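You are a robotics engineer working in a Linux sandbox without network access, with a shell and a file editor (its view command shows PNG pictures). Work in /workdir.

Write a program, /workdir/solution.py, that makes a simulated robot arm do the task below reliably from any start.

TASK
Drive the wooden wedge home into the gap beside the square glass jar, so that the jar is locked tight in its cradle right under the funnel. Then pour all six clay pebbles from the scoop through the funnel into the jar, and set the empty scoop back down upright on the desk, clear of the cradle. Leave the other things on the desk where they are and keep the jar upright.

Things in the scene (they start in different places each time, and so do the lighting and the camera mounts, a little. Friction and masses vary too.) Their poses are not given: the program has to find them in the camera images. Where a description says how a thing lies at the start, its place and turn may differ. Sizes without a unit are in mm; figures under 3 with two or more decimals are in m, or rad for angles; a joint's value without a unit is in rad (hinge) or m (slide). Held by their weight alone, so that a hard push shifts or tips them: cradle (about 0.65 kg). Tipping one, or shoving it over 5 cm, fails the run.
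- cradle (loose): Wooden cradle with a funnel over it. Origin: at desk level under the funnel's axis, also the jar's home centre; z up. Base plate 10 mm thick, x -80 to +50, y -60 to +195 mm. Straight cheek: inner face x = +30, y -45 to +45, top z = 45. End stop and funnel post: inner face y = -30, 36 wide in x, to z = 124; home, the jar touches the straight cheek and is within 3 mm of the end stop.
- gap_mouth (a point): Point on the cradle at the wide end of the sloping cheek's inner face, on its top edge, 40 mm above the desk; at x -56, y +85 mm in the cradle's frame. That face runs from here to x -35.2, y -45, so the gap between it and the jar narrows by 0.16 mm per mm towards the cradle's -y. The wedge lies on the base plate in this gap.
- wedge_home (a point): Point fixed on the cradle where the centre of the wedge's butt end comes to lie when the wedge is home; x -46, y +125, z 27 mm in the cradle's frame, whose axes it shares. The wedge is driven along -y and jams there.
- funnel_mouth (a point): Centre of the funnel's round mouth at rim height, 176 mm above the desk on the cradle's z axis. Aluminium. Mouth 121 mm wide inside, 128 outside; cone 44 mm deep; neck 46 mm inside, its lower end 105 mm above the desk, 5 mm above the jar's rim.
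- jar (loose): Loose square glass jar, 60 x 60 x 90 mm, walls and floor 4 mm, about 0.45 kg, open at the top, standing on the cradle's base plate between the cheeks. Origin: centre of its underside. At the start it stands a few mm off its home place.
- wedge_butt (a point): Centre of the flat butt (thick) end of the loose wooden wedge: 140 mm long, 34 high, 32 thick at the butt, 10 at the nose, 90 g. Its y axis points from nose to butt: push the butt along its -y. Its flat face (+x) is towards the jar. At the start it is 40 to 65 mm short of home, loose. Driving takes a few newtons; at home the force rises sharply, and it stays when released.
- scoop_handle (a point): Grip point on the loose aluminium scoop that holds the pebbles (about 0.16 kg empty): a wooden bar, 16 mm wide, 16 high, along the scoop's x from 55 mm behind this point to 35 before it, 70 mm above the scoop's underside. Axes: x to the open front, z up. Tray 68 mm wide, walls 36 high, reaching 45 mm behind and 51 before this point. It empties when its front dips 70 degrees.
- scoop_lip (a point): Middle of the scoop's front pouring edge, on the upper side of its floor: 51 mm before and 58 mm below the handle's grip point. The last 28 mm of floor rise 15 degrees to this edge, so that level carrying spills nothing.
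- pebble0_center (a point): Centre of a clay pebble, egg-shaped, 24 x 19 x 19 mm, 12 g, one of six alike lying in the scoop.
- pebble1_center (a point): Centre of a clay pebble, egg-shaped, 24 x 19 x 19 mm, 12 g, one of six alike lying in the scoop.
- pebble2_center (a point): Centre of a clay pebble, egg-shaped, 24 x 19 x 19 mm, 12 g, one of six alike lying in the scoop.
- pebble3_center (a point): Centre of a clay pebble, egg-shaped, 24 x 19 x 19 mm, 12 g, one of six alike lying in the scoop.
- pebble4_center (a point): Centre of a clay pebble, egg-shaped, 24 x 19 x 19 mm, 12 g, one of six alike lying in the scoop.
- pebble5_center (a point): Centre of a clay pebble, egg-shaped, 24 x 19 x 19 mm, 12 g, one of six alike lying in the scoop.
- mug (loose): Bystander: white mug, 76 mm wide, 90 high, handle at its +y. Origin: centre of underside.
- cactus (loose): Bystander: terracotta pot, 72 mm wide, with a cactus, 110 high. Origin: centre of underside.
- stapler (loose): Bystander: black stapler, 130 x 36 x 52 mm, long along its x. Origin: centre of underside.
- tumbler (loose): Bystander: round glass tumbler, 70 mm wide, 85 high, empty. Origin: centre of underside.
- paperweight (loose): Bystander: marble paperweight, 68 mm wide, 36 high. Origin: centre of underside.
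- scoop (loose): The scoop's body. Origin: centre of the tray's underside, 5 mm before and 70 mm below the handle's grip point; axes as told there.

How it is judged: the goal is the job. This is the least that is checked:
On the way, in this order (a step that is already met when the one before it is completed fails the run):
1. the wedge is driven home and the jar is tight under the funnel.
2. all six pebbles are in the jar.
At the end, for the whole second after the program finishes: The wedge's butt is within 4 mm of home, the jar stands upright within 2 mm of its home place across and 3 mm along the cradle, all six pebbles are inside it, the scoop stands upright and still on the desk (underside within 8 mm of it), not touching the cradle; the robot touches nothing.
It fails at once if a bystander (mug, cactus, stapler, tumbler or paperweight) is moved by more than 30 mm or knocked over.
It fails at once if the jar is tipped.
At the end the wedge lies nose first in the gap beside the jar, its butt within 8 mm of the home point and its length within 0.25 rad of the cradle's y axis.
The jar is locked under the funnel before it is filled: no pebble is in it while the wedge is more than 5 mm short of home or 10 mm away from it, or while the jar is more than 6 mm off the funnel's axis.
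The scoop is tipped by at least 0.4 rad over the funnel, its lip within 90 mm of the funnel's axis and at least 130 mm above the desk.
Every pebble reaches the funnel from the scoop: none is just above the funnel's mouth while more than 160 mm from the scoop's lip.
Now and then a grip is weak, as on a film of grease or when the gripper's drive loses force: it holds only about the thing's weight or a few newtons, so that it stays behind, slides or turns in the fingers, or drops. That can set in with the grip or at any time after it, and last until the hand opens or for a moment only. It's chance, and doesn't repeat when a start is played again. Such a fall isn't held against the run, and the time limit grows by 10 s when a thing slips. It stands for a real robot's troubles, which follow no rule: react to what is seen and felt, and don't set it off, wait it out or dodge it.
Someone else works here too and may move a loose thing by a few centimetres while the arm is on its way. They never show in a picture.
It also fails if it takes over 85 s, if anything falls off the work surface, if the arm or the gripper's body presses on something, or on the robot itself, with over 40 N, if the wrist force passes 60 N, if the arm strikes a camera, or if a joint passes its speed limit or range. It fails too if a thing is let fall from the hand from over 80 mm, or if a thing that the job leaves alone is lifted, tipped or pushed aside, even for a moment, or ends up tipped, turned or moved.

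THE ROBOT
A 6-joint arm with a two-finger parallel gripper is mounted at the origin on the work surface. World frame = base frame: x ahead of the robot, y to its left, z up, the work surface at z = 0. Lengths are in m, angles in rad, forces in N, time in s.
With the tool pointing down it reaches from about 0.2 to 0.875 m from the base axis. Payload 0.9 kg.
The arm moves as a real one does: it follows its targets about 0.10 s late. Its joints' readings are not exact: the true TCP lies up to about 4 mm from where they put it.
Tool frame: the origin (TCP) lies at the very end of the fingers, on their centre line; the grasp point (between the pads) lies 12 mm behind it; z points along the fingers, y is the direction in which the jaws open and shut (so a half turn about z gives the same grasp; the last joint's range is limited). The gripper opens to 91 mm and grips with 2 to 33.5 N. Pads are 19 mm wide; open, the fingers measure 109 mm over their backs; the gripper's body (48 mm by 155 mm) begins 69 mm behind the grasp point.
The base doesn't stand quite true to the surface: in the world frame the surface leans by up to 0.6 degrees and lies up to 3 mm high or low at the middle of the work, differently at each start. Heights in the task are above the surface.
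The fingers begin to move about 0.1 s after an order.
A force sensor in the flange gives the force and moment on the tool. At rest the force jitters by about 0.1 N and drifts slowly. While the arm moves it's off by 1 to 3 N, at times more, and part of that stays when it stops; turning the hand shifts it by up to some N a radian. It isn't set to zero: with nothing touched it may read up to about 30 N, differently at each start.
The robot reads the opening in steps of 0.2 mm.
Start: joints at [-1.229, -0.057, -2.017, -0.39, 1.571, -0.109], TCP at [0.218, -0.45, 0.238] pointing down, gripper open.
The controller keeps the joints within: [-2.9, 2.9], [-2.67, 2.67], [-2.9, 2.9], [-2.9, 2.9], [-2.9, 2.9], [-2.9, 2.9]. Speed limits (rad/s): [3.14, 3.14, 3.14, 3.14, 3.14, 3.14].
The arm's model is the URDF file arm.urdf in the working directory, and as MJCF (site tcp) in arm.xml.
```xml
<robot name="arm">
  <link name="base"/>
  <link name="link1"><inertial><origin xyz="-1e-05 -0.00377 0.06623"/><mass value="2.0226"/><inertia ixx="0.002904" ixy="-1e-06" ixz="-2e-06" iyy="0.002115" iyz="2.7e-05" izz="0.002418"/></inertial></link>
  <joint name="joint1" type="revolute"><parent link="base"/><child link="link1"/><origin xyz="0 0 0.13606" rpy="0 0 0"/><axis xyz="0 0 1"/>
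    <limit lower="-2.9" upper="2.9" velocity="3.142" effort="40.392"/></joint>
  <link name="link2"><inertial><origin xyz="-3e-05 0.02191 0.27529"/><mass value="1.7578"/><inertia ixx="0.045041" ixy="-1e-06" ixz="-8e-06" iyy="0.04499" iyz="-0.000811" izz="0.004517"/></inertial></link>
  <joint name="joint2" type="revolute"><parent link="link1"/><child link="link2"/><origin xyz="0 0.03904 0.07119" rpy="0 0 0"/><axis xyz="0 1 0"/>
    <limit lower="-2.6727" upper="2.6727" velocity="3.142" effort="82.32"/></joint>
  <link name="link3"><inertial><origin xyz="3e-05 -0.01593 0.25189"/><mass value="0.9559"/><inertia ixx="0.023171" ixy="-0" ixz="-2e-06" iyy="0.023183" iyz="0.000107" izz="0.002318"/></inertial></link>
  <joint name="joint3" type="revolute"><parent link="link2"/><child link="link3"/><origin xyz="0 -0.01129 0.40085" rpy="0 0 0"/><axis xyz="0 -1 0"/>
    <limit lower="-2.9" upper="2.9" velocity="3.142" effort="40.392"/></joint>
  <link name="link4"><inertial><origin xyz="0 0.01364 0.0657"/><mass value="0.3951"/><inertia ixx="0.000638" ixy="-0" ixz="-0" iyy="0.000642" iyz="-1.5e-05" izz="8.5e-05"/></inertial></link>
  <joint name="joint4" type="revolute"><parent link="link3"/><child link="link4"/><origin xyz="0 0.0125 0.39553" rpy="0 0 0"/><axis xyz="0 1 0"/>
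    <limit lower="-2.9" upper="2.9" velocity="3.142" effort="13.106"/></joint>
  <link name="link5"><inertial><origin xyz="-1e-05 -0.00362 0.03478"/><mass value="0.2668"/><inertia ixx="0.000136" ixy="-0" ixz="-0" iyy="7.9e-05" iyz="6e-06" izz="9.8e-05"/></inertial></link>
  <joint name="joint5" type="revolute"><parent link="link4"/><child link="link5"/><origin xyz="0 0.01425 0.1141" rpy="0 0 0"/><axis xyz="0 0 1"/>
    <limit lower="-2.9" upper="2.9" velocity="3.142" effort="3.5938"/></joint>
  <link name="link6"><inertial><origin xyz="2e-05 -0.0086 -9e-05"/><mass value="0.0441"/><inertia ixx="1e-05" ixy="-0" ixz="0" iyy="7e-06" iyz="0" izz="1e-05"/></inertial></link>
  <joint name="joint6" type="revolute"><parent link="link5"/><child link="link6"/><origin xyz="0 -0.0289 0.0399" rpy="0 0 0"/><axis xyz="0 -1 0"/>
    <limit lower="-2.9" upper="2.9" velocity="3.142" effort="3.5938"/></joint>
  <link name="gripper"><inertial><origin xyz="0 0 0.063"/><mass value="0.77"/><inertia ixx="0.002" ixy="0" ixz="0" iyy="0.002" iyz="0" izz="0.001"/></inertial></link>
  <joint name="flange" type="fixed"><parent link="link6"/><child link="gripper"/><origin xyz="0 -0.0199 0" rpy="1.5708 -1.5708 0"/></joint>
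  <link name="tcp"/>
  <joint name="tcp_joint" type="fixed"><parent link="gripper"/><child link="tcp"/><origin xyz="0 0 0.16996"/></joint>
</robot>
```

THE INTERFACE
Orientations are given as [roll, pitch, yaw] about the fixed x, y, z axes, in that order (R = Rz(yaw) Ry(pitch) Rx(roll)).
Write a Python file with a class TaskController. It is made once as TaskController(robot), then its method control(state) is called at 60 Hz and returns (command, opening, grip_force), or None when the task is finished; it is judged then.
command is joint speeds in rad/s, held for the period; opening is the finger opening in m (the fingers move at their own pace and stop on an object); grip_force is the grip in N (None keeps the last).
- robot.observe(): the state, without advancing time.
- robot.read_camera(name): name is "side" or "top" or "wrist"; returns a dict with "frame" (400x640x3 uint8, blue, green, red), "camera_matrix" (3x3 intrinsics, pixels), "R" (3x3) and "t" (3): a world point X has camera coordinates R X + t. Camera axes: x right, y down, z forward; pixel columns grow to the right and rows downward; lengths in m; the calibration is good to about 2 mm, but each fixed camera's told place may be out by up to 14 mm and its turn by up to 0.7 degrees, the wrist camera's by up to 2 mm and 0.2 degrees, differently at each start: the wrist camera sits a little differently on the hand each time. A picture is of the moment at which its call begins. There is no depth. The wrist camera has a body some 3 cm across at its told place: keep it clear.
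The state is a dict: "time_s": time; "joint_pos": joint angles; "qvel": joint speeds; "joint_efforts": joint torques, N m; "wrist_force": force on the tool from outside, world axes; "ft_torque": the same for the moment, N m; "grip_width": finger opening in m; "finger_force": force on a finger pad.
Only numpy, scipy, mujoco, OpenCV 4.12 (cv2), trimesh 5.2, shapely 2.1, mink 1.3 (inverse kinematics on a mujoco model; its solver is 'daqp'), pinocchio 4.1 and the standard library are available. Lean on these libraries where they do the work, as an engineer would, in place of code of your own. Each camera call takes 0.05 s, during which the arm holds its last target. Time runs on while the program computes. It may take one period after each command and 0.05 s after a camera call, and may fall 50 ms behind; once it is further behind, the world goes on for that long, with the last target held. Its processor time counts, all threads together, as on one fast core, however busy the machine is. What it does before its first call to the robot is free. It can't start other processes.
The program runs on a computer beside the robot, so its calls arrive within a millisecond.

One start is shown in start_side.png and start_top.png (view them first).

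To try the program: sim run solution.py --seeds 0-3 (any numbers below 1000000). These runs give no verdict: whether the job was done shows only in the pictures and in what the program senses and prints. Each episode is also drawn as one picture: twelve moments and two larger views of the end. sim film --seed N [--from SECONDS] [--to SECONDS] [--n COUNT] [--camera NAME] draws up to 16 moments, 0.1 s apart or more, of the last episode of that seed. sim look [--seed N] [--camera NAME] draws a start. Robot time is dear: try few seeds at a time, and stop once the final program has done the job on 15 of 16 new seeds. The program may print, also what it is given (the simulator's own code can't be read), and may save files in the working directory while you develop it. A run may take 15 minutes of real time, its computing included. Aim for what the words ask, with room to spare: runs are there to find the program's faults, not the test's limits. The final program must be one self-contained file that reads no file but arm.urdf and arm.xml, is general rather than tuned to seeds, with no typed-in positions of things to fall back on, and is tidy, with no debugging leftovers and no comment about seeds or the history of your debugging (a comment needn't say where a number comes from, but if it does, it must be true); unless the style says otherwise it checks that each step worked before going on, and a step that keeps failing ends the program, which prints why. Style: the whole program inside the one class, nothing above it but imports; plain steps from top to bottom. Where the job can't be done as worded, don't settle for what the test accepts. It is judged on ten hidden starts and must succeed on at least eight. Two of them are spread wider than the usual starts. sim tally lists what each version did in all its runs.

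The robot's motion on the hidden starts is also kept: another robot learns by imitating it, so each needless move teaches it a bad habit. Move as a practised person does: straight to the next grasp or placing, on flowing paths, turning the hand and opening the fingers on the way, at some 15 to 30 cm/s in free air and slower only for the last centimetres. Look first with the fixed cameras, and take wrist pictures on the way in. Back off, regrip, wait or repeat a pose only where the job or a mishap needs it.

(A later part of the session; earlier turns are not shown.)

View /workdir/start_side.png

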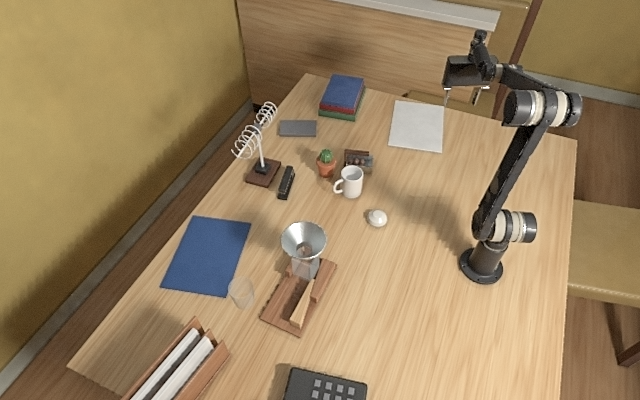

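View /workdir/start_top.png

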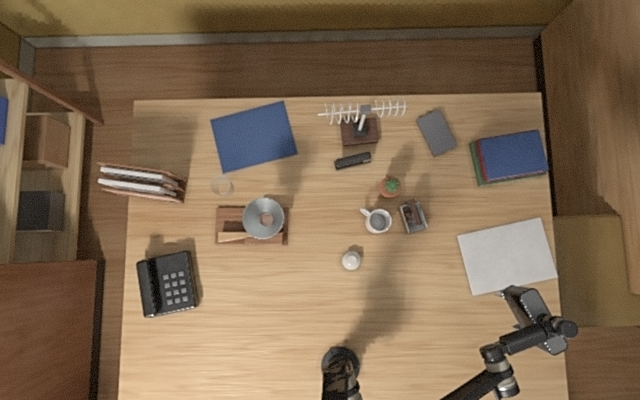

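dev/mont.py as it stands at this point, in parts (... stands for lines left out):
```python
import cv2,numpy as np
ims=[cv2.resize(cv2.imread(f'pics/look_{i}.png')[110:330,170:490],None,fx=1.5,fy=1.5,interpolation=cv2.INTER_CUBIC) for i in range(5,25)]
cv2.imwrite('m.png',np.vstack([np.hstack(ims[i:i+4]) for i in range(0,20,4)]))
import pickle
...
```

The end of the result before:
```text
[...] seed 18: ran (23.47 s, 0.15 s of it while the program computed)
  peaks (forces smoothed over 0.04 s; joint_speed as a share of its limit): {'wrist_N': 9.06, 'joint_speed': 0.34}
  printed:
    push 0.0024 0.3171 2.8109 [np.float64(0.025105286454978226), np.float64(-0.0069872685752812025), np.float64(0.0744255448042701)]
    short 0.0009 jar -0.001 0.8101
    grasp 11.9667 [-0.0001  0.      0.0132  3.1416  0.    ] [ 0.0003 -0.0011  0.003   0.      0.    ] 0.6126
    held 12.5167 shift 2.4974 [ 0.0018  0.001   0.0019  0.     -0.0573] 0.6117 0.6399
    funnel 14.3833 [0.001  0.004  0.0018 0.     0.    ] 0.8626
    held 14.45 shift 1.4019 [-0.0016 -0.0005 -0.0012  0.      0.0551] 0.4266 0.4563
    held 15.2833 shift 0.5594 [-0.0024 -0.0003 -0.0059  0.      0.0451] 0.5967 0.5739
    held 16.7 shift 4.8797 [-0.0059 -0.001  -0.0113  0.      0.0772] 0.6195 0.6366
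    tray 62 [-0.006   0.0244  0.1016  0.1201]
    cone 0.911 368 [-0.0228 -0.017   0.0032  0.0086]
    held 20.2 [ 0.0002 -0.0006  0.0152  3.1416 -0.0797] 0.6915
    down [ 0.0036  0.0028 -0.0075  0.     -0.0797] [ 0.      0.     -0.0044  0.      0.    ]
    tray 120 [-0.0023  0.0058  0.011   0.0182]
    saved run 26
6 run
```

```bash
cd /workdir/dev; cat > inh3.py <<'E'
from inh import *
R=[]
H.update({16:(-.002,1),17:(-.002,0),18:(-.0026,1),19:(0,1),20:(-.002,0),21:(-.0025,0),22:(.0026,0),23:(.002,1),24:(-.0017,1),25:(.001,0),26:(0,1)})
def far(v,h): return T.project(v,T.on(h,T.LIP if h[3]<1 else [-.045,0,-.034])[:3])[1]
for r in H:
    if r in (3,4,8,9,10):continue
    P=held_pics(r);h=np.array([H[r][0],0,.013,np.pi*H[r][1],0]);T.held=h
    h,_=T.fit(view(P[0],in_hand=True),T.close_outline,h,[.004,.001,.001,0,0],.002,1);T.held=h
    for k,p in enumerate(P[1:]):
        v=view(p,in_hand=True);tilt=np.arccos(T.hand()[1][2,2])
        if tilt>.9 or (r<21 and r not in(11,12) and .2<tilt<.5) or (r,k) in ((11,0),(12,0),(11,1)):continue
        b,m=T.sight_held(v)
        _,u=T.fit(v,T.close_outline,h+[0,0,0,0,-.03],[.0001,.0001,.002,0,.06],.0007,.06)
        R.append((r in(11,12),h[3]>1,abs(far(v,b)-far(v,h)),m-u))
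R=np.array(R,float)
for sl in (0,1):
    for bk in (0,1):
        X=R[(R[:,0]==sl)&(R[:,1]==bk)];X=X[np.argsort(-X[:,2] if not sl else X[:,2])][:18];print('slip',sl,'back',bk,' '.join('%d/%.2f'%tuple(x[2:]) for x in X))
E
python inh3.py
```

```text
slip 0 back 0 44/-0.13 13/0.06 12/0.00 11/0.00 11/0.00 11/0.01 9/0.01 8/0.00 8/-0.00 8/0.00 7/-0.00 6/-0.00 6/0.00 6/0.01 6/0.01 6/-0.02 6/0.00 5/-0.01
slip 0 back 1 4/0.07 4/-0.00 4/-0.01 4/0.01 4/0.11 4/0.00 4/0.00 4/0.02 3/-0.00 3/-0.00 3/0.02 3/-0.01 3/0.02 3/-0.02 3/0.02 2/-0.02 2/-0.00 2/-0.00
slip 1 back 0 20/0.19 22/0.24 27/0.25 31/0.22 31/0.27 32/0.16 34/0.30 34/0.38 34/0.21 35/0.17 36/0.48 37/0.17 37/0.27 37/0.11 38/0.49 40/0.32 42/0.34 46/0.11
slip 1 back 1 8/0.18 9/0.34 11/0.06 12/0.03 12/0.34 15/0.14 16/0.40 16/0.30 17/0.37 17/0.37 17/0.38 18/0.36 18/0.39 19/0.45 21/0.41 25/0.41 32/0.37 35/0.38
```

```bash
cd /workdir; cp solution.py dev/prev.py; cat > solution.py <<'E'
import itertools

import cv2
import mink
import mujoco
import numpy as np
import shapely


class TaskController:
    """Drives the wedge home, pours the pebbles through the funnel and puts the scoop back.

    A pose is (x, y, z, yaw, pitch). The hand's frame has its origin at the TCP, x towards the
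    wrist camera and z up the fingers, so that at pitch 0 the hand points straight down. The
    scoop's frame has its origin at the grip point. Things are found by fitting their outlines
    to the pictures. The steps are generators: each `yield` lets one control period pass.
    """

    class Slip(Exception):
        """The grip on the scoop is no longer sound."""

    DT = 1 / 60
    TRIES = 3
    SPEED = .28                                  # in free air
    TRAVEL_HEIGHT = .22                          # of the fingertips, clear of the funnel
    LOOK_OPENING = .055                          # leaves the wrist camera a view between the fingers

    WEDGE_HOME = np.array([-.046, .125, .027])   # the butt, in the cradle's frame
    WEDGE_LOOSE = WEDGE_HOME + [-.009, .052, 0]  # midway through its starting range
    PUSH_PITCH = .17                             # so that the fingertips meet the butt first
    FINGER_EDGE = .010                           # from the TCP to the edge that pushes
    TOOL_LENGTH = .168                           # from the force sensor down to that edge

    RIM = .176                                   # height of the funnel's mouth
    GRIP_HEIGHT = .070                           # of the standing scoop's grip point
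    LIP = np.array([.051, 0, -.058])             # in the scoop's frame
    HOVER = .032                                 # of the fingertips over the grip point, for a last look
    GRIP_DEPTH = .016                            # of the fingertips under it, when gripping
    GRIP_FORCE = 32.
    POUR_TILT = .85                              # by which the pebbles have usually rolled out
    EMPTYING_TILT = 1.3                          # for any that have not

    def __init__(self, robot):
        cv2.setNumThreads(1)
        model = mujoco.MjModel.from_xml_path('arm.xml')
        self.arm = mink.Configuration(model)
        self.sensed_arm = mink.Configuration(model)
        self.task = mink.FrameTask('tcp', 'site', position_cost=1, orientation_cost=.3)
        self.limits = [mink.ConfigurationLimit(model, min_distance_from_limits=.02),
                       mink.VelocityLimit(model, {f'joint{i}': 2.5 for i in range(1, 7)})]
        self.build_outlines()

        self.robot = robot
        self.state = robot.observe()
        self.arm.update(self.state['joint_pos'])
        tcp, axes = self.hand()
        self.goal = np.r_[tcp, np.arctan2(axes[1, 0], axes[0, 0]), 0]
        self.strokes = []           # overlapping moves that add up to the way to the goal
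        self.steered = np.zeros(3)  # the point of the hand's frame that follows that way
        self.clock = 0.
        self.opening, self.grip = self.LOOK_OPENING, 15.

        self.cradle = self.wedge = self.scoop = None  # where they were last seen
        self.held = None                              # the scoop's pose in the hand's frame
        self.rest = None                              # the goal at which it was picked up
        self.first_view = self.last_view = None
        self.emptied = self.funnel_blocked = False
        self.steps = self.job()

    def control(self, state):
        self.state = state
        try:
            next(self.steps)
        except StopIteration:
            print('Done: the jar is locked, and the scoop is poured out and back on the desk.')
            return None
        except RuntimeError as reason:
            print(f'Stopped: {reason}.')
            return None
        self.clock += self.DT
        return self.joint_speeds(), self.opening, self.grip

    # ---------------------------------------------------------------- the job

    def job(self):
        # 1. Find the things with the top camera.
        self.first_view = self.look('top')
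        self.cradle = self.find_cradle(self.first_view)
        self.scoop = self.find_scoop(self.first_view)

        # 2. Lock the jar.
        yield from self.go_over_wedge()
        for _ in range(self.TRIES):
            yield from self.come_down_behind_wedge()
            yield from self.push_wedge()
            if (yield from self.rise_and_check_wedge()):
                break
        else:
            raise RuntimeError('the wedge will not lock the jar in its place')

        # 3. Pour, and put the scoop back. After a slip it is put back too, and grasped afresh.
        yield from self.go_over_scoop()
        for _ in range(self.TRIES + 1):
            try:
                yield from self.grasp_scoop()
                yield from self.carry_to_funnel()
                yield from self.pour()
                yield from self.carry_back()
            except self.Slip as slip:
                print(f'Slip: {slip}.')
                self.brake()
                yield from self.carry_back()
            fell = not self.holding() and self.target()[2] > self.rest[2] + .08
            yield from self.set_scoop_down()
            empty = yield from self.rise_and_check_scoop()
            if fell and not self.emptied and (yield from self.gather_pebbles()):
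                continue
            if empty:
                break
        else:
            raise RuntimeError('the scoop could not be poured out')

        # 4. What was seen on the way back must be right too.
        if self.funnel_blocked:
            raise RuntimeError('pebbles are stuck in the funnel')
        tray = self.footprint(self.scoop, (-.055, .051), (-.034, .034))
        if tray.intersects(self.footprint(self.cradle, (-.08, .05), (-.06, .195))):
            raise RuntimeError('the scoop has come down against the cradle')

    # ---------------------------------------------------------------- the wedge

    def go_over_wedge(self):
        self.wedge = self.on(self.cradle, self.WEDGE_LOOSE)
        yield from self.until(self.move(self.behind_wedge(-.02, self.TRAVEL_HEIGHT), ramp=.55) + .2)
        if not (yield from self.sight_wedge(.07)):
            yield from self.settle()
            if not (yield from self.sight_wedge(.09)):
                raise RuntimeError('the wedge is not to be seen in the cradle')

    def come_down_behind_wedge(self):
        """The last stretch is taken only when a close look agrees with the aim."""
        for _ in range(self.TRIES):
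            yield from self.until(self.move(self.behind_wedge(.014, .085), .24, ramp=.5) + .2)
            seen = yield from self.sight_wedge(.05)
            if seen and np.linalg.norm((self.behind_wedge(.014, .085) - self.goal)[:2]) < .012:
                break
        else:
            raise RuntimeError('the wedge cannot be made out from close by')
        self.opening = 0.
        yield from self.until(self.move(self.behind_wedge(.012, .025), .15) + .35)

    def push_wedge(self):
        """Push with shut fingers, slowly for the last millimetres, until the force rises at home."""
        home = np.r_[self.on(self.cradle, self.WEDGE_HOME + [0, self.FINGER_EDGE, -.002])[:3], self.goal[3:]]
        back = np.r_[self.turn(self.cradle[3])[:, 1], 0, 0]
        # The wrist's moment tells the force far more steadily than its force reading does.
        lever = self.turn(self.cradle[3])[:, 0] / self.TOOL_LENGTH
        idle, forces, jam_force = self.state['ft_torque'] @ lever, [], np.inf
        nearly_home = self.move(home + .008 * back, .06, ramp=.2)
        while self.clock < nearly_home + 1.9:
            forces.append(self.state['ft_torque'] @ lever - idle)
            force, to_go = np.mean(forces[-3:]), (self.hand()[0] - home[:3]) @ back[:3]
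            if self.clock >= nearly_home and jam_force == np.inf:
                jam_force = min(np.median(forces[-10:]), 1.4) + 1.5
                self.move(home - .012 * back, .012, ramp=.2)
            if force > 15 or (force > jam_force and to_go < .0025):
                break
            yield
        self.halt()
        self.wedge = self.on(self.cradle, self.WEDGE_HOME + [0, to_go, 0])
        yield from self.pause(.15)
        yield from self.until(self.move(self.goal + .012 * back, ramp=.25) + .05)

    def rise_and_check_wedge(self):
        """True if the wedge is home and the jar is not seen to stand off the end stop."""
        self.opening = self.LOOK_OPENING
        yield from self.until(self.move(self.at_height(self.goal, self.TRAVEL_HEIGHT), ramp=.45))
        if not (yield from self.sight_wedge(.025)):
            return False
        # The cheek's top edge is a truer mark along the cradle than the plate's shadowed end.
        self.cradle, _ = self.fit(self.last_view, self.cheek_outline, self.cradle, y=.005, step=.001)
        jar, match = self.fit(self.last_view, self.jar_outline, self.cradle, y=.008, step=.001)
        wedge_short = self.in_frame(self.cradle, self.wedge)[1] - self.WEDGE_HOME[1]
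        jar_off = self.in_frame(self.cradle, jar)[1]
        return wedge_short < .003 and not (match > .6 and jar_off > .004)

    def behind_wedge(self, gap, height):
        butt = self.on(self.wedge, [0, self.FINGER_EDGE + gap, 0])
        return np.r_[butt[:2], height, self.cradle[3] + np.pi / 2, self.PUSH_PITCH]

    def sight_wedge(self, span):
        """Update the cradle's and the wedge's poses from the wrist camera; False if they don't show."""
        self.last_view = view = self.look('wrist')
        butt = self.in_frame(self.cradle, self.wedge)
        cradle, cradle_match = self.fit(view, self.with_wedge(butt), self.cradle, x=span, y=span, yaw=.3, step=.008)
        yield
        expected = self.on(cradle, butt)
        wedge, match = self.fit(view, self.wedge_outline, expected, x=.007, y=.007, yaw=.08, step=.003)
        if match < .75:
            yield
            wedge, match = self.fit(view, self.wedge_outline, expected, x=.018, y=.045, yaw=.12, step=.003)
        if cradle_match < .4 or match < .6:
            return False
        self.cradle, self.wedge = cradle, wedge
        return True

    # ---------------------------------------------------------------- grasping the scoop

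    def go_over_scoop(self):
        yield from self.until(self.move(self.over_scoop(.14, afresh=True), ramp=.55) + .15)
        if not (yield from self.sight_scoop(.07, .6)):
            yield from self.search_scoop()

    def grasp_scoop(self):
        """The last stretch is taken only when a close look agrees with the aim."""
        self.opening = self.LOOK_OPENING
        for _ in range(self.TRIES + 2):
            if np.abs((self.over_scoop(self.HOVER) - self.goal) * [1, 1, .3, .05, 0]).max() < .01:
                break
            yield from self.until(self.move(self.over_scoop(self.HOVER), .22, ramp=.5) + .2)
            if not (yield from self.sight_scoop(.05, .5)):
                yield from self.search_scoop()
        else:
            raise RuntimeError('the scoop cannot be made out from close by')
        yield from self.until(self.move(self.over_scoop(-self.GRIP_DEPTH), .12) + .1)
        yield from self.close_fingers(self.GRIP_FORCE)

        tcp, axes = self.hand()
        x, _, z = (self.scoop[:3] - tcp) @ axes
        held = np.array([x, 0, z, np.pi if np.cos(self.scoop[3] - self.goal[3]) < 0 else 0, 0])
        view = self.look('wrist', in_hand=True)
        self.held, _ = self.fit(view, self.close_outline, held, x=.004, y=.001, z=.001, step=.002)
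        self.steer(self.on(self.held, self.LIP)[:3])
        self.rest = self.goal

    def over_scoop(self, height, afresh=False):
        """The hand's pose above the grip point. Of its two turns it keeps the one it has, as far as the
        last joint allows, or takes afresh the one that is nearer to the pour's."""
        bearing = np.arctan2(self.scoop[1], self.scoop[0])
        least = bearing - .55 if afresh else min(self.goal[3] - np.pi / 2, bearing - .4)
        return np.r_[self.scoop[:2], self.scoop[2] + height, least + (self.scoop[3] - least) % np.pi, 0]

    def sight_scoop(self, span, turn):
        """Update the standing scoop's pose from the wrist camera; False if it doesn't show."""
        self.last_view = view = self.look('wrist')
        rough, _ = self.fit(view, self.scoop_outline, self.scoop, x=span, y=span, yaw=turn, step=.007)
        both_ways = []
        for flip in (0, np.pi):
            yield
            pose = rough + [0, 0, 0, flip, 0]
            both_ways.append(self.fit(view, self.close_outline, pose, x=.025, y=.009, yaw=.11, step=.004))
        yield
        scoop, _ = max(both_ways, key=lambda found: found[1])
        scoop, match = self.fit(view, self.close_outline, scoop, x=.003, y=.003, z=.003, yaw=.05, step=.003)
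        if match < .52:
            return False
        self.scoop = scoop
        return True

    def search_scoop(self):
        """When the scoop is not where it was: find it with the top camera and go over it."""
        self.scoop = self.find_scoop((yield from self.draw_back_and_look()))
        yield from self.until(self.move(self.over_scoop(.14, afresh=True), ramp=.55) + .3)
        if not (yield from self.sight_scoop(.05, .5)):
            raise RuntimeError('the scoop does not stand upright on the desk')

    def draw_back_and_look(self):
        yield from self.until(self.move(self.at_height(self.goal, self.TRAVEL_HEIGHT)))
        inward = .24 / np.linalg.norm(self.goal[:2])
        self.move(self.goal * [inward, inward, 1, 1, 0])
        yield from self.settle()
        return self.look('top')

    # ---------------------------------------------------------------- pouring

    def carry_to_funnel(self):
        lifted = self.move(self.at_height(self.goal, self.carrying_height()), .25, ramp=.55)
        yield from self.hold_until(self.clock + .5)
        self.see_grip(self.look('wrist', in_hand=True))
        yield from self.hold_until(lifted)

        arrival, in_view = self.move_by_funnel(self.over_funnel(0))
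        yield from self.hold_until(in_view)
        shot = self.shoot('wrist')
        funnel, match = self.fit(self.view_of(shot), self.funnel_outline, self.cradle, x=.045, y=.045, z=.001, step=.005)
        if match > .5:
            self.cradle = funnel
            arrival = max(arrival, self.move(self.over_funnel(0), .1) - .1)
        yield
        self.see_grip(self.view_of(shot, in_hand=True))
        yield from self.hold_until(arrival + .3)

    def pour(self):
        tipped = self.move(self.over_funnel(self.POUR_TILT), turning=.6)
        yield from self.hold_until(self.clock + .35)
        self.see_grip(self.look('wrist', in_hand=True))  # just before the pebbles start to roll
        yield from self.hold_until(tipped + .3)
        view = self.look('wrist', in_hand=True)
        self.see_grip(view)
        seemed_empty_before = self.emptied
        if seemed_empty_before or self.pebbles_in_tray(view, self.held):
            yield from self.hold_until(self.move(self.over_funnel(self.EMPTYING_TILT), turning=.7) + .6)
        self.emptied = True

    def carrying_height(self):
        """Of the lip, for the level scoop to pass over the funnel."""
        return self.cradle[2] + self.RIM + .03

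    def over_funnel(self, tilt):
        """The lip's pose for pouring at `tilt`. The hand tips across the arm, to whichever side the scoop faces."""
        yaw = np.arctan2(self.cradle[1], self.cradle[0]) + np.pi / 2
        facing = np.cos(self.held[3])
        lip = self.cradle[:3] - self.turn(yaw)[:, 0] * facing * .018
        return np.r_[lip[:2], self.carrying_height() - min(.025 * tilt, .02), yaw, facing * tilt]

    def move_by_funnel(self, goal):
        """Start a stroke. Returns when it begins to slow, and when the wrist camera best sees the funnel."""
        way = np.linspace(self.goal, goal, 41)
        misses = [np.linalg.norm((self.on(pose, [.09, 0, 0] - self.steered) - self.cradle)[:2]) for pose in way]
        arrival = self.move(goal, ramp=.55, turning=1.4)
        return arrival, self.clock + .35 + (arrival - self.clock) * np.argmin(misses) / 40

    def holding(self):
        return self.state['grip_width'] > .01

    def hold_until(self, time):
        while self.clock < time:
            if not self.holding():
                raise self.Slip('the scoop is not between the fingers')
            if self.state['finger_force'] < .7 * self.GRIP_FORCE:
                raise self.Slip('the grip has lost its force')
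            yield

    def see_grip(self, view):
        """A turn or a slide in the fingers shows as a shift of the tray's end that is next to the camera."""
        held, match = self.sight_held(view, .5)
        sagged = self.held - [0, 0, 0, 0, .03]  # as much as the pads give in a sound grip
        _, unmoved = self.fit(view, self.close_outline, sagged, x=1e-4, y=1e-4, z=.002, pitch=.06, step=.0007)
        end = self.LIP if np.cos(held[3]) > 0 else [-.045, 0, -.034]
        now, before = (self.project(view, self.on(pose, end)[:3]) for pose in (held, self.held))
        if np.linalg.norm(now - before) > 7 and match > unmoved + .1:
            raise self.Slip('the scoop has shifted in the fingers')

    def sight_held(self, view, turn):
        return self.fit(view, self.close_outline, self.held, x=.009, y=.001, z=.016, pitch=turn, step=.003)

    def pebbles_in_tray(self, view, scoop):
        """Whether anything brown lies on the grey floor to either side of the handle."""
        x, y = np.meshgrid(np.linspace(-.034, .04, 20), np.linspace(-.024, .024, 17))
        floor = np.c_[x.ravel(), y.ravel(), np.full(x.size, -.056)]
        self.hide(view, scoop, (-.06, .041), (-.011, .011), (-.009, .009))
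        red = self.redness(view, scoop[:3] + floor @ self.turn(*scoop[3:]).T)
        return len(red) == 0 or np.count_nonzero(red > np.percentile(red, 5) + .22) > 5

    # ---------------------------------------------------------------- putting the scoop back

    def carry_back(self):
        """High enough for a scoop that has sagged in the fingers to clear the funnel."""
        if not self.holding() or np.linalg.norm((self.goal - self.rest)[:2]) < .01:
            return
        height = self.carrying_height() + .02
        yield from self.until(self.move(np.r_[self.goal[:2], height, self.goal[3], 0], .15, ramp=.45, turning=1.1))
        arrival, in_view = self.move_by_funnel(self.at_height(self.rest, height))
        if self.emptied:
            yield from self.until(min(in_view, arrival))
            self.funnel_blocked = self.sight_blockage()
        while self.clock < arrival and self.holding():
            yield

    def sight_blockage(self):
        """Whether the wrist camera sees anything brown on the funnel's cone."""
        view = self.look('wrist')
        funnel, match = self.fit(view, self.funnel_outline, self.cradle, x=.01, y=.01, step=.004)
        radius, angle = (a.ravel() for a in np.meshgrid(np.linspace(.029, .05, 8), np.linspace(0, 2 * np.pi, 60)))
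        cone = np.c_[radius * np.cos(angle), radius * np.sin(angle), .105 + 1.17 * radius]
        red = self.redness(view, funnel[:3] + cone)
        return match > .5 and len(red) > 0 and np.count_nonzero(red > np.median(red) + .25) > 8

    def set_scoop_down(self):
        if self.holding():
            above = self.at_height(self.rest, min(self.goal[2], self.rest[2] + .04))
            yield from self.until(self.move(above, .25, ramp=.5) + .15)
        if self.holding():
            # Level the scoop as it now sits in the fingers, and lower it until the desk bears it.
            held, match = self.sight_held(self.look('wrist', in_hand=True), 1.)
            held = held if match > .45 else self.held
            hand = np.r_[self.scoop[:3], self.rest[3], -np.cos(held[3]) * held[4]]
            standing = self.on(hand, self.steered - held[:3])
            yield from self.until(self.move(self.at_height(standing, min(standing[2] + .003, self.goal[2])), .12, ramp=.3) + .1)
            end = self.move(standing - [0, 0, .01, 0, 0], .03, ramp=.2) + .25
            forces = [self.state['wrist_force'][2]] * 3
            while self.clock < end and np.mean(forces[-3:]) < np.median(forces) + 2:
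                forces.append(self.state['wrist_force'][2])
                yield
        self.brake()
        self.held, self.opening = None, self.LOOK_OPENING
        yield from self.pause(.25)
        self.steer(np.zeros(3))

    def rise_and_check_scoop(self):
        """Makes sure that the scoop stands upright; True if it is empty."""
        self.move(np.r_[self.goal[:2], max(self.goal[2], self.scoop[2] + self.HOVER), self.goal[3], 0], .2)
        yield from self.settle()
        if not (yield from self.sight_scoop(.05, .5)):
            yield from self.search_scoop()
        return not self.pebbles_in_tray(self.last_view, self.scoop)

    # ---------------------------------------------------------------- after a fall

    def gather_pebbles(self):
        """Put spilt pebbles back into the scoop and go over it again. True if there were any."""
        for round_ in range(self.TRIES + 1):
            view = yield from self.draw_back_and_look()
            strays = self.find_strays(view)
            if not strays:
                yield from self.go_over_scoop()
                return round_ > 0
            for pebble in strays:
                if (yield from self.pick_pebble(view, pebble)):
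                    yield from self.drop_into_scoop()
        raise RuntimeError('spilt pebbles could not be put back into the scoop')

    def pick_pebble(self, top_view, pebble):
        bearing = np.arctan2(pebble[1], pebble[0])
        turns = [np.r_[pebble[:3], bearing + yaw, 0] for yaw in np.linspace(-np.pi / 2, np.pi / 2, 12, endpoint=False)]
        pebble = min(turns, key=lambda pose: self.clutter(top_view, pose))
        if self.clutter(top_view, pebble) > .1:
            raise RuntimeError('a spilt pebble lies where the hand has no room')
        self.opening = .045
        for height in (self.TRAVEL_HEIGHT, .06):
            yield from self.until(self.move(self.at_height(pebble, height), ramp=.5) + .3)
            pebble, match = self.fit(self.look('wrist'), self.pebble_outline, pebble, x=.035, y=.035, step=.004)
            if match < .6:
                break
        else:
            yield from self.until(self.move(pebble - [0, 0, .008, 0, 0], .1) + .35)
            yield from self.close_fingers(15.)
        yield from self.until(self.move(self.at_height(self.goal, self.TRAVEL_HEIGHT)))
        return self.opening == 0 and self.holding()

    def drop_into_scoop(self):
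        """Between the handle and a side wall, the hand leaning away from the handle."""
        yaw = self.over_scoop(0, afresh=True)[3]
        yaw += np.pi / 2 * np.sign(np.arctan2(self.scoop[1], self.scoop[0]) - yaw)
        release = np.r_[self.scoop[:3] + self.turn(yaw) @ [.02, 0, -.027], yaw, .25]
        near = self.on(release, [0, 0, .06])
        yield from self.until(self.move(self.at_height(near, self.TRAVEL_HEIGHT), ramp=.5))
        yield from self.until(self.move(near) + .1)
        yield from self.until(self.move(release, .1) + .35)
        self.opening = .035
        yield from self.pause(.35)
        yield from self.until(self.move(near, .2))
        yield from self.until(self.move(np.r_[near[:2], self.TRAVEL_HEIGHT, yaw, 0]))

    def find_strays(self, view):
        """Small dark spots that the first picture lacked, outside the scoop and the jar."""
        desk = self.scoop[2] - self.GRIP_HEIGHT
        spots = self.best_spots(lambda poses: self.match(view, self.pebble_outline, poses, .01), desk + .01, 25)
        tray = self.footprint(self.scoop, (-.06, .06), (-.045, .045))
        strays = []
        for spot in spots:
            pebble, match = self.fit(view, self.pebble_outline, spot, x=.006, y=.006, step=.003)
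            is_new = self.match(self.first_view, self.pebble_outline, pebble[None], .005, 2)[0] < .3
            all_round = min(self.match(view, arc, pebble[None], .007, 2)[0] for arc in np.split(self.pebble_outline, 4))
            at_large = not tray.contains(shapely.Point(pebble[:2])) and np.linalg.norm((pebble - self.cradle)[:2]) > .05
            if match > .7 and all_round > .3 and is_new and at_large:
                strays.append(pebble)
        return strays

    def clutter(self, view, hand):
        """The share of the room for the fingers or for the gripper's body that doesn't look like bare desk."""
        fingers = itertools.product(np.linspace(-.012, .012, 5), (-.036, -.029, -.022, .022, .029, .036), (0,))
        body = itertools.product(np.linspace(-.028, .028, 7), np.linspace(-.08, .08, 17), (.08,))
        desk = np.median(self.redness(view, hand[:3] + np.mgrid[-.15:.15:15j, -.15:.15:15j, 0:1].reshape(3, -1).T))
        return max(np.mean(np.abs(self.redness(view, hand[:3] + list(part) @ self.turn(hand[3]).T) - desk) > .17)
                   for part in (fingers, body))

    # ---------------------------------------------------------------- poses

    @staticmethod
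    def turn(yaw, pitch=0.):
        """Rotation matrix of a yaw and a pitch, or a stack of them."""
        cy, sy, cp, sp = np.broadcast_arrays(np.cos(yaw), np.sin(yaw), np.cos(pitch), np.sin(pitch))
        rows = [cy * cp, -sy, cy * sp, sy * cp, cy, sy * sp, -sp, 0 * sp, cp]
        return np.stack(rows, -1).reshape(*np.shape(yaw), 3, 3)

    def on(self, pose, point):
        """`pose`, shifted to a point given in its own frame."""
        return np.r_[pose[:3] + self.turn(*pose[3:]) @ point, pose[3:]]

    def in_frame(self, pose, other):
        """Where `other` lies in the frame of `pose`."""
        return (other[:3] - pose[:3]) @ self.turn(*pose[3:])

    @staticmethod
    def at_height(pose, z):
        return np.r_[pose[:2], z, pose[3:]]

    def corners(self, pose, *ranges):
        """Of a box, given by its x, y and z ranges about `pose`."""
        return pose[:3] + np.array(list(itertools.product(*ranges))) @ self.turn(*pose[3:]).T

    def footprint(self, pose, x_range, y_range):
        return shapely.MultiPoint(self.corners(pose, x_range, y_range, (0,))[:, :2]).convex_hull

    def hand(self):
        """Origin and axes of the hand's frame, from the joint readings."""
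        self.sensed_arm.update(self.state['joint_pos'])
        tcp = self.sensed_arm.get_transform_frame_to_world('tcp', 'site')
        return tcp.translation(), tcp.rotation().as_matrix() * [1, -1, -1]

    # ---------------------------------------------------------------- motion

    def move(self, goal, speed=SPEED, ramp=.35, turning=1.2):
        """Start a stroke to `goal`. Returns when it begins to slow: one started then blends in."""
        way = goal - self.goal
        time = max(np.linalg.norm(way[:3]) / speed, np.abs(way[3:]).max() / turning, ramp / 2)
        self.strokes.append((way, self.clock, time, ramp))
        self.goal = goal
        return self.clock + time

    def target(self, ahead=0.):
        """The pose that the strokes have reached."""
        def run(t, ramp):  # distance covered while easing up to unit speed
            t = max(t, 0)
            return t / 2 - ramp / (2 * np.pi) * np.sin(np.pi * t / ramp) if t < ramp else t - ramp / 2

        pose = self.goal.copy()
        for way, start, time, ramp in self.strokes:
            t = self.clock + ahead - start
            pose -= way * (1 - (run(t, ramp) - run(t - time, ramp)) / time)
        return pose

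    def halt(self):
        self.goal, self.strokes = self.target(), []

    def brake(self, ramp=.2):
        """Replace the strokes by the tail of one that runs the present speed down to nothing."""
        here = self.target()
        way = (self.target(self.DT) - here) / self.DT * ramp
        self.goal, self.strokes = here + way / 2, [(way, self.clock - ramp, ramp, ramp)]

    def steer(self, point):
        """From now on, poses are those of this point of the hand's frame."""
        self.halt()
        self.goal, self.steered = self.on(self.goal, point - self.steered), point

    def until(self, time):
        while self.clock < time:
            yield

    def pause(self, seconds):
        yield from self.until(self.clock + seconds)

    def settle(self):
        while self.strokes:
            yield

    def close_fingers(self, force):
        self.opening, self.grip = 0., force
        latest = self.clock + .7
        while self.clock < latest and self.state['finger_force'] < .8 * force:
            yield

    def joint_speeds(self):
        self.strokes = [stroke for stroke in self.strokes if self.clock < sum(stroke[1:])]
        pose = self.on(self.target(), -self.steered)
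        axes = mink.SO3.from_matrix(self.turn(*pose[3:]) * [1, -1, -1])
        self.task.set_target(mink.SE3.from_rotation_and_translation(axes, pose[:3]))
        speeds = mink.solve_ik(self.arm, [self.task], self.DT, 'daqp', damping=1e-5, limits=self.limits)
        self.arm.integrate_inplace(speeds, self.DT)
        return speeds

    # ---------------------------------------------------------------- vision

    def build_outlines(self):
        """Outlines are rows of edge points: x, y, top z, bottom z, outward normal, expected contrast.

        The contrast weighs how much brighter and how much redder the inside is than the outside.
        Sizes are given in mm here.
        """
        def edge(a, b, top, bottom, contrast, count):  # from a to b, the inside lying to the left
            along = np.subtract(b, a) / np.hypot(*np.subtract(b, a))
            return np.array([[x / 1e3, y / 1e3, top / 1e3, bottom / 1e3, along[1], -along[0], *contrast]
                             for x, y in np.linspace(a, b, 2 * count + 1)[1::2]])

        def circle(radius, z, contrast, count):
            angles = np.linspace(0, 2 * np.pi, count, endpoint=False)
            return np.array([[radius * x / 1e3, radius * y / 1e3, z / 1e3, z / 1e3, x, y, *contrast]
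                             for x, y in zip(np.cos(angles), np.sin(angles))])

        grey, shine, plate, bar, pale = (.5, -5), (2, 0), (-1, 7), (-.7, 4), (1.5, -4)
        self.rim_outline = circle(64, 176, grey, 40)
        self.funnel_outline = np.vstack([self.rim_outline, circle(23, 132, (-1, 4), 20)])
        self.cheek_outline = edge((-59, 85), (-77, 85), 40, 40, (2, -2), 12)
        self.cradle_outline = np.vstack([
            self.rim_outline, self.cheek_outline,
            edge((50, -20), (50, 195), 10, 0, plate, 20), edge((50, 195), (-80, 195), 10, 0, (-.3, 8), 24),
            edge((-80, 195), (-80, -60), 10, 0, plate, 24), edge((-80, -60), (-30, -60), 10, 0, plate, 4)])
        self.jar_outline = np.vstack([
            edge((24, 30), (-24, 30), 10, 10, grey, 16), edge((24, 26), (-24, 26), 14, 14, grey, 16)])
        self.wedge_sides = np.vstack([
            edge((16, -100), (16, 0), 17, 17, pale, 16), edge((-16, 0), (-.3, -100), 17, 17, pale, 16)])
        self.wedge_outline = np.vstack([self.wedge_sides, edge((16, 0), (-16, 0), 17, 17, pale, 16)])
        self.pebble_outline = circle(10.5, 0, (-3, 0), 16)
        self.scoop_walls = [edge((-45, -34), (51, -34), -34, -34, grey, 16),
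                            edge((51, 34), (-45, 34), -34, -34, grey, 16)]
        self.scoop_outline = np.vstack([
            *self.scoop_walls, edge((51, -30), (51, 30), -58, -58, grey, 12),
            edge((-45, 32), (-45, 12), -34, -34, grey, 7), edge((-45, -12), (-45, -32), -34, -34, grey, 7),
            edge((-55, -8), (35, -8), 7, -6, bar, 16), edge((35, 8), (-55, 8), 7, -6, bar, 16),
            edge((35, -6), (35, 6), 8, -8, bar, 8), edge((-55, 7), (-55, -7), 8, -6, (-2, 0), 4)])
        # From close by, the shining tops of the scoop's walls show too, even against the funnel.
        self.close_outline = np.vstack([
            self.scoop_outline,
            edge((51, -30), (-45, -30), -34, -34, shine, 12), edge((-45, 30), (51, 30), -34, -34, shine, 12),
            edge((-41, 12), (-41, 29), -34, -34, shine, 7), edge((-41, -29), (-41, -12), -34, -34, shine, 7),
            edge((51, -33), (51, -31), -34, -34, shine, 3), edge((51, 31), (51, 33), -34, -34, shine, 3)])

    def with_wedge(self, butt):
        """The cradle's outline, together with the sides of a wedge whose butt lies at `butt`."""
        return np.vstack([self.cradle_outline, self.wedge_sides + np.r_[butt, butt[2], 0, 0, 0, 0]])

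    def look(self, camera, in_hand=False):
        return self.view_of(self.shoot(camera), in_hand)

    def shoot(self, camera):
        self.state = self.robot.observe()
        return dict(self.robot.read_camera(camera), hand=self.hand() if camera == 'wrist' else None)

    def view_of(self, shot, in_hand=False):
        """A picture as log brightness and redness (which shadows hardly change), with its projection from
        the world or from the hand's frame, and with what the hand hides marked."""
        log = cv2.LUT(shot['frame'], np.log(np.arange(256, dtype=np.float32) + 10))
        in_world = {'P': shot['camera_matrix'] @ np.c_[shot['R'], shot['t']], 'eye': -shot['R'].T @ shot['t']}
        view = dict(in_world, cues=cv2.transform(log, np.array([[.3, .4, .3], [-.7, -.6, 1.3]])), blurred={},
                    focal=shot['camera_matrix'][0, 0], hidden=np.zeros(log.shape[:2], np.uint8))
        if shot['hand']:
            tcp, axes = shot['hand']
            view.update(P=view['P'] @ np.r_[np.c_[axes, tcp], [[0, 0, 0, 1]]], eye=(view['eye'] - tcp) @ axes)
            pad, origin = self.state['grip_width'] / 2, np.zeros(5)
            for side in (-1, 1):
                self.hide(view, origin, (-.01, .01), side * (pad + np.array([-.001, .011])), (0, .07))
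                self.hide(view, origin, (-.02, .018), side * (pad + np.array([0, .04])), (.066, .08))
            self.hide(view, origin, (-.024, .026), (-.09, .09), (.081, .1))
            if not in_hand:
                if self.held is not None:
                    self.hide(view, self.held, (-.058, .054), (-.037, .037), (-.07, -.032))
                    self.hide(view, self.held, (-.058, .038), (-.01, .01), (-.07, .009))
                view.update(in_world)
        return view

    @staticmethod
    def project(view, points):
        p = points @ view['P'][:, :3].T + view['P'][:, 3]
        return p[..., :2] / p[..., 2:]

    def hide(self, view, pose, *ranges):
        """Rule out the part of the picture that a box covers."""
        pixels = self.project(view, self.corners(pose, *ranges)).astype(np.int32)
        cv2.fillConvexPoly(view['hidden'], cv2.convexHull(pixels), 1)

    def redness(self, view, points):
        """At those of the points that are in sight."""
        red = np.where(view['hidden'], np.float32('nan'), cv2.blur(view['cues'][..., 1], (3, 3)))
        pixels = self.project(view, points)[None].astype(np.float32)
        red = cv2.remap(red, pixels, None, cv2.INTER_LINEAR, borderValue=np.nan)
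        return red[np.isfinite(red)]

    def match(self, view, outline, poses, reach, gain=1.):
        """How well, from -1 to 1, the outline fits at each pose, probed `reach` to either side."""
        middle = poses[len(poses) // 2]
        pixel = np.linalg.norm(view['eye'] - middle[:3]) / view['focal']
        reach = max(reach, pixel)
        blur = min(round(.6 * reach / pixel), 4)
        if blur not in view['blurred']:
            view['blurred'][blur] = cv2.GaussianBlur(view['cues'], (0, 0), blur)
            view['blurred'][blur][view['hidden'] > 0] = np.nan
        # A side that faces the camera is outlined by its bottom edge, any other by its top edge.
        xy, normals, contrast = outline[:, :2], outline[:, 4:6], outline[:, 6:]
        facing = ((self.in_frame(middle, view['eye'])[:2] - xy) * normals).sum(1) > 0
        z = np.where(facing, outline[:, 3], outline[:, 2])
        probes = np.vstack([np.c_[xy + side * normals, z, np.ones_like(z)] for side in (-reach, reach)])
        P = view['P'][:, :3] @ np.concatenate([self.turn(poses[:, 3], poses[:, 4]), poses[:, :3, None]], 2)
        P[:, :, 3] += view['P'][:, 3]
        u, v, w = P.transpose(1, 0, 2).astype(np.float32) @ probes.T.astype(np.float32)
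        seen = cv2.remap(view['blurred'][blur], u / w, v / w, cv2.INTER_LINEAR, borderValue=(np.nan, np.nan))
        steps = (seen[:, :len(z)] - seen[:, len(z):]) * (gain * contrast).astype(np.float32)
        agreement = np.tanh(steps[..., 0] + steps[..., 1])
        return np.nansum(agreement, 1) / np.maximum(np.isfinite(agreement).sum(1), .6 * len(z))

    def fit(self, view, outline, pose, step, x=0., y=0., z=0., yaw=0., pitch=0.):
        """The best pose about `pose`, and its match. A grid of `step` covers the given spans along the
        thing's own axes; its three best places are then refined along those axes in ever finer steps."""
        spans = np.array([x, y, z, yaw, pitch])
        scale = np.array([1, 1, 1, 1 / np.hypot(*outline[:, :2].T).mean(), 1 / np.hypot(*outline[:, [0, 2]].T).mean()])
        unit = np.diag(scale)
        unit[:3, :3] = self.turn(pose[3]).T
        counts = (spans / scale / step).astype(int)
        grid = np.indices(2 * counts + 1).reshape(5, -1).T - counts
        poses = pose + grid @ unit * step
        matches = self.match(view, outline, poses, .7 * step)
        rivals = []
        while len(rivals) < 3 and matches.max() > -1:
            rivals.append(poses[matches.argmax()])
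            matches[np.abs(grid - grid[matches.argmax()]).max(1) <= 1] = -1

        rivals = np.array(rivals)
        around = np.array(list(itertools.product(*[(-1, 0, 1) if span else (0,) for span in spans]))) @ unit
        pixel = np.linalg.norm(view['eye'] - pose[:3]) / view['focal']
        while step > .25 * pixel:
            step *= .6
            for _ in range(2):
                poses = rivals[:, None] + around * step
                matches = self.match(view, outline, poses.reshape(-1, 5), step, .6).reshape(len(rivals), -1)
                rivals = poses[np.arange(len(rivals)), matches.argmax(1)]
        matches = self.match(view, outline, rivals, 1.5 * pixel, 2)
        return rivals[matches.argmax()], matches.max()

    @staticmethod
    def best_spots(rate, z, count):
        """The poses within the arm's reach, at height z, where `rate` peaks highest."""
        x, y = np.mgrid[0:.85:.01, -.8:.8:.01]
        poses = np.stack([x, y, 0 * x + z, 0 * x, 0 * x], -1)
        rating = rate(poses.reshape(-1, 5)).reshape(x.shape)
        peaks = (rating == cv2.dilate(rating, np.ones((7, 7)))) & (np.hypot(x, y) > .22) & (np.hypot(x, y) < .82)
        return poses[peaks][np.argsort(-rating[peaks])[:count]]

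    def find_cradle(self, view):
        spots = self.best_spots(lambda poses: self.match(view, self.rim_outline[::2], poses, .01), 0, 5)
        outline = self.with_wedge(self.WEDGE_LOOSE)
        found = [self.fit(view, outline, spot, x=.009, y=.009, yaw=np.pi, step=.008) for spot in spots]
        cradle, match = max(found, key=lambda candidate: candidate[1])
        if match < .35:
            raise RuntimeError('the cradle is not to be seen')
        return cradle

    def find_scoop(self, view):
        # The tray, handle and pebbles make a patch in which the redness changes a lot.
        red = view['cues'][..., 1]
        detail = np.abs(cv2.GaussianBlur(red, (0, 0), 1) - cv2.GaussianBlur(red, (0, 0), 2.5))
        busy = cv2.GaussianBlur(np.minimum(detail, .06), (0, 0), 8)

        def rate(poses):
            pixels = self.project(view, poses[:, :3] - [0, 0, .04]).astype(np.float32)
            return cv2.remap(busy, pixels[None], None, cv2.INTER_LINEAR)

        def merit(candidate):  # both side walls must show
            pose, match = candidate
            return match + .5 * min(self.match(view, wall, pose[None], .004, 2)[0] for wall in self.scoop_walls)

        found = [self.fit(view, self.scoop_outline, spot, x=.025, y=.025, yaw=np.pi, step=.007)
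                 for spot in self.best_spots(rate, self.GRIP_HEIGHT, 14)]
        found = [self.fit(view, self.scoop_outline, pose + [0, 0, 0, flip, 0], x=.019, y=.013, yaw=.16, step=.003)
                 for pose, _ in sorted(found, key=merit)[-3:] for flip in (0, np.pi)]
        scoop, match = max(found, key=merit)
        if match < .4:
            raise RuntimeError('the scoop is not to be seen')
        return scoop
E
cat >> dev/wrap.py <<'E'
    def fit(s, view, outline, pose, step, **k):
        p, m = super().fit(view, outline, pose, step, **k)
        name = [n for n in ('jar_outline', 'funnel_outline') if getattr(s, n) is outline]
        if name: print(' ', name[0], s.state['time_s'], (p - pose)[:3] * 1e3, m)
        s._m = getattr(s, '_m', [])[-2:] + [m]
        return p, m
    def sight_wedge(s, span):
        c = s.cradle; ok = yield from super().sight_wedge(span)
        print('  wedge', s.state['time_s'], ok, (s.cradle - c)[[0, 1, 3]], s.in_frame(s.cradle, s.wedge)[:2], np.array(s._m[-2:])); return ok
    def rise_and_check_wedge(s):
        ok = yield from super().rise_and_check_wedge(); print('  short', s.in_frame(s.cradle, s.wedge)[1] - .125, ok); return ok
    def sight_scoop(s, *a):
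        c = s.scoop; ok = yield from super().sight_scoop(*a)
        print('  scoop', s.state['time_s'], ok, s.scoop[:4], (s.scoop - c)[[0, 1, 3]], np.array(s._m)); return ok
    def find_strays(s, v):
        r = super().find_strays(v); print('  strays', s.state['time_s'], np.array(r)); return r
E
cd dev; cat > t7.py <<'E'
from off import *
R=[];t=time.time()
for i in range(5,85):
    v=view(dict(S0['top'],frame=cv2.imread(f'pics/look_{i}.png'),state=S0['state']))
    c=T.find_cradle(v);s=T.find_scoop(v)
    R.append([*c[[0,1,3]],*s[:2],T.match(v,T.scoop_outline,s[None],.005,2)[0]])
R=np.array(R);print(R.min(0),R.max(0),(time.time()-t)/80,sep='\n')
log,pics=load(14);T.first_view=view(pics[0]);T.cradle=T.find_cradle(T.first_view);T.scoop=np.array([.57,-.06,.07,1.7,0]);v=view([p for p in pics if p['name']=='top'][1])
for p in T.find_strays(v):print(p,T.project(v,p[:3]),min(T.clutter(v,np.r_[p[:3],y,0]) for y in np.arange(12)*.26))
E
python t7.py; cd ..; sh dev/go.sh 20-25
```

```text
[ 0.4551 -0.054  -0.333   0.4007 -0.4228  0.5217]
[ 0.669   0.2545  0.2759  0.6799 -0.0129  0.9372]
0.17418000996112823
[ 0.4447 -0.2779  0.01    0.      0.    ] [410.5009 232.9998] 0.0
[ 0.2248 -0.0121  0.01    0.      0.    ] [335.9833 299.6872] 0.5
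[ 0.3077 -0.327   0.01    0.      0.    ] [427.1929 272.7188] 0.0
[ 0.5387 -0.174   0.01    0.      0.    ] [379.4183 206.8687] 0.0
[ 0.3119 -0.0072  0.01    0.      0.    ] [333.8105 273.5327] 0.14285714285714285
[ 0.6054 -0.4137  0.01    0.      0.    ] [445.9754 186.9221] 0.0
[ 0.6259 -0.14    0.01    0.      0.    ] [368.6964 182.7235] 0.06722689075630252
seed 20: ran (24.18 s, 0.13 s of it while the program computed)
  peaks (forces smoothed over 0.04 s; joint_speed as a share of its limit): {'wrist_N': 7.62, 'joint_speed': 0.35}
  printed:
      wedge 3.5833 True [0.0043 0.0108 0.0143] [-0.0554  0.1772] [0.7363 0.9737]
      wedge 4.45 True [-0.0012 -0.0003 -0.0105] [-0.0559  0.1774] [0.8164 0.9691]
      wedge 8.3333 True [-0.0004 -0.0008  0.0183] [-0.0452  0.1251] [0.5617 0.8911]
      jar_outline 8.3333 [ 0.0548 -1.7752  0.    ] 0.8067
      short 0.0008 True
      scoop 11.0167 True [ 0.6152 -0.2718  0.0754  1.8219] [-0.0009  0.0181 -0.0148] [0.7433 0.4311 0.7708]
      scoop 11.8 True [ 0.6154 -0.2717  0.0751  1.8248] [0.0002 0.     0.0029] [0.7678 0.5027 0.7678]
      funnel_outline 15.45 [-0.76    1.2847 -1.2355] 0.8287
      funnel_outline 18.9333 [-0.3419  0.3214  0.    ] 0.8915
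      scoop 22.8833 True [ 0.619  -0.2751  0.0754  1.826 ] [ 0.0036 -0.0034  0.0011] [0.6971 0.4811 0.6941]
    Done: the jar is locked, and the scoop is poured out and back on the desk.
    saved run 29
seed 21: ran (22.52 s, 0.12 s of it while the program computed)
  peaks (forces smoothed over 0.04 s; joint_speed as a share of its limit): {'wrist_N': 9.9, 'joint_speed': 0.34}
  printed:
      wedge 3.3083 True [-0.0096 -0.0132  0.0266] [-0.0557  0.1805] [0.7389 0.9888]
      wedge 4.1583 True [-0.001  -0.0002 -0.0066] [-0.0562  0.1802] [0.6376 0.9802]
      wedge 8.3083 True [-0.0027  0.001  -0.0131] [-0.0466  0.1217] [0.5906 0.8609]
      jar_outline 8.3083 [0.4127 1.5624 0.    ] 0.8567
      short 0.0015 True
      scoop 10.2083 True [ 0.5331 -0.2142  0.0715 -2.1664] [-0.0135 -0.0114  0.003 ] [0.7651 0.5315 0.7731]
      scoop 11.0083 True [ 0.5333 -0.2133  0.0722 -2.1591] [0.0002 0.0009 0.0073] [0.7574 0.516  0.7624]
      funnel_outline 13.975 [3.5361 3.3319 1.0992] 0.882
      funnel_outline 18.0083 [-0.2871  0.943   0.    ] 0.9251
      scoop 21.225 True [ 0.5389 -0.2139  0.0721 -2.1672] [ 0.0055 -0.0006 -0.0081] [0.6919 0.5274 0.6939]
    Done: the jar is locked, and the scoop is poured out and back on the desk.
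    saved run 28
seed 22: ran (25.97 s, 0.13 s of it while the program computed)
  peaks (forces smoothed over 0.04 s; joint_speed as a share of its limit): {'wrist_N': 11.51, 'joint_speed': 0.45}
  printed:
      wedge 3.4667 True [0.0032 0.0028 0.0103] [-0.0553  0.1787] [0.7933 0.9921]
      wedge 4.3333 True [ 0.002  -0.001   0.0071] [-0.0555  0.1802] [0.7191 0.9708]
      wedge 8.2167 True [-0.0021 -0.0004 -0.0037] [-0.0462  0.1254] [0.811  0.8631]
      jar_outline 8.2167 [-0.2268  2.4294  0.    ] 0.7771
      short 0.0005 True
      scoop 10.7333 True [ 0.5144 -0.2768  0.0699 -2.2994] [ 0.006   0.0032 -0.0084] [0.7776 0.5665 0.7819]
      scoop 11.5333 True [ 0.5144 -0.2771  0.0706 -2.2994] [ 0.     -0.0003  0.0001] [0.7274 0.5535 0.7226]
      funnel_outline 15.0667 [ 0.7539  1.3434 -4.151 ] 0.9048
      funnel_outline 20.8333 [ 0.1378 -0.1378  0.    ] 0.9725
      scoop 24.6667 True [ 0.5212 -0.2759  0.0691 -2.3041] [ 0.0068  0.0012 -0.0047] [0.7448 0.5862 0.7467]
    Done: the jar is locked, and the scoop is poured out and back on the desk.
    saved run 30
seed 23: ran (21.97 s, 0.14 s of it while the program computed)
  peaks (forces smoothed over 0.04 s; joint_speed as a share of its limit): {'wrist_N': 9.46, 'joint_speed': 0.34}
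  printed:
      wedge 3.525 True [0.0017 0.0087 0.0319] [-0.0546  0.1756] [0.5077 0.9707]
      wedge 4.3917 True [-0.0018 -0.0046 -0.0083] [-0.0552  0.1797] [0.5732 0.9648]
      wedge 8.1583 True [-0.001  -0.0004  0.0129] [-0.0448  0.1252] [0.6306 0.9053]
      jar_outline 8.1583 [-0.1195 -0.5471  0.    ] 0.7429
      short 0.0015 True
      scoop 9.9583 True [ 0.4558 -0.0897  0.0731 -1.5564] [0.0031 0.0038 0.0108] [0.7351 0.4746 0.7389]
      scoop 10.7417 True [ 0.4564 -0.0891  0.0734 -1.5576] [ 0.0005  0.0006 -0.0011] [0.7065 0.4831 0.7095]
      funnel_outline 13.5583 [0.8106 3.7125 3.4147] 0.9563
      funnel_outline 17.5917 [ 0.1105 -0.3687  0.    ] 0.9641
      scoop 20.675 True [ 0.4617 -0.0907  0.0734 -1.5562] [ 0.0053 -0.0016  0.0014] [0.676  0.4866 0.6743]
    Done: the jar is locked, and the scoop is poured out and back on the desk.
    saved run 27
seed 24: ran (26.6 s, 0.1 s of it while the program computed)
  peaks (forces smoothed over 0.04 s; joint_speed as a share of its limit): {'wrist_N': 10.02, 'joint_speed': 0.34}
  printed:
      wedge 3.35 True [ 0.0119 -0.0135  0.0188] [-0.0559  0.1832] [0.7592 0.9911]
      wedge 4.2 True [-0.0015 -0.0037 -0.0132] [-0.0566  0.1854] [0.684 0.985]
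      wedge 8.05 True [-0.0017  0.0015  0.0078] [-0.0453  0.1249] [0.709 0.936]
      jar_outline 8.05 [-0.0006  0.08    0.    ] 0.8487
      short -0.0 True
      scoop 10.3167 True [ 0.4142 -0.2709  0.0687 -2.9452] [ 0.0088 -0.0167  0.0089] [0.7535 0.5979 0.7568]
      scoop 11.1333 True [ 0.4142 -0.2723  0.0645 -2.9436] [ 0.     -0.0014  0.0016] [0.7223 0.551  0.7772]
    Slip: the grip has lost its force.
      scoop 14.2167 True [ 0.4149 -0.2753  0.0647 -2.9496] [ 0.0007 -0.0031 -0.006 ] [0.7745 0.512  0.7724]
      funnel_outline 17.55 [-0.0055  0.68   -0.3888] 0.877
      funnel_outline 21.65 [ 0.0026 -0.32    0.    ] 0.9185
      scoop 25.3 True [ 0.4196 -0.2777  0.0647 -2.9529] [ 0.0047 -0.0024 -0.0033] [0.7742 0.524  0.774 ]
    Done: the jar is locked, and the scoop is poured out and back on the desk.
    saved run 32
seed 25: ran (23.25 s, 0.12 s of it while the program computed)
  peaks (forces smoothed over 0.04 s; joint_speed as a share of its limit): {'wrist_N': 9.15, 'joint_speed': 0.34}
  printed:
      wedge 3.3833 True [ 0.0094  0.0042 -0.0176] [-0.0562  0.1771] [0.6624 0.9105]
      wedge 4.25 True [ 0.0016 -0.0014  0.0059] [-0.056   0.1753] [0.6633 0.9093]
      wedge 8.0333 True [-0.0024 -0.0002 -0.0059] [-0.046   0.1253] [0.7671 0.8726]
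      jar_outline 8.0333 [-0.0373 -0.4545  0.    ] 0.7618
      short 0.0005 True
      scoop 10.4 True [ 0.6321 -0.2247  0.0696 -3.0417] [ 0.0084 -0.0002 -0.0107] [0.8319 0.6086 0.8258]
      scoop 11.2 True [ 0.6319 -0.2241  0.0698 -3.0469] [-0.0002  0.0005 -0.0053] [0.7674 0.5042 0.7662]
      funnel_outline 14.5167 [ 1.2851  2.1019 -0.8784] 0.8995
      funnel_outline 18.35 [ 0.1797 -0.202   0.    ] 0.959
      scoop 21.95 True [ 0.6372 -0.2247  0.0691 -3.0456] [ 0.0053 -0.0005  0.0014] [0.7463 0.5358 0.7458]
    Done: the jar is locked, and the scoop is poured out and back on the desk.
    saved run 31
6 run
```

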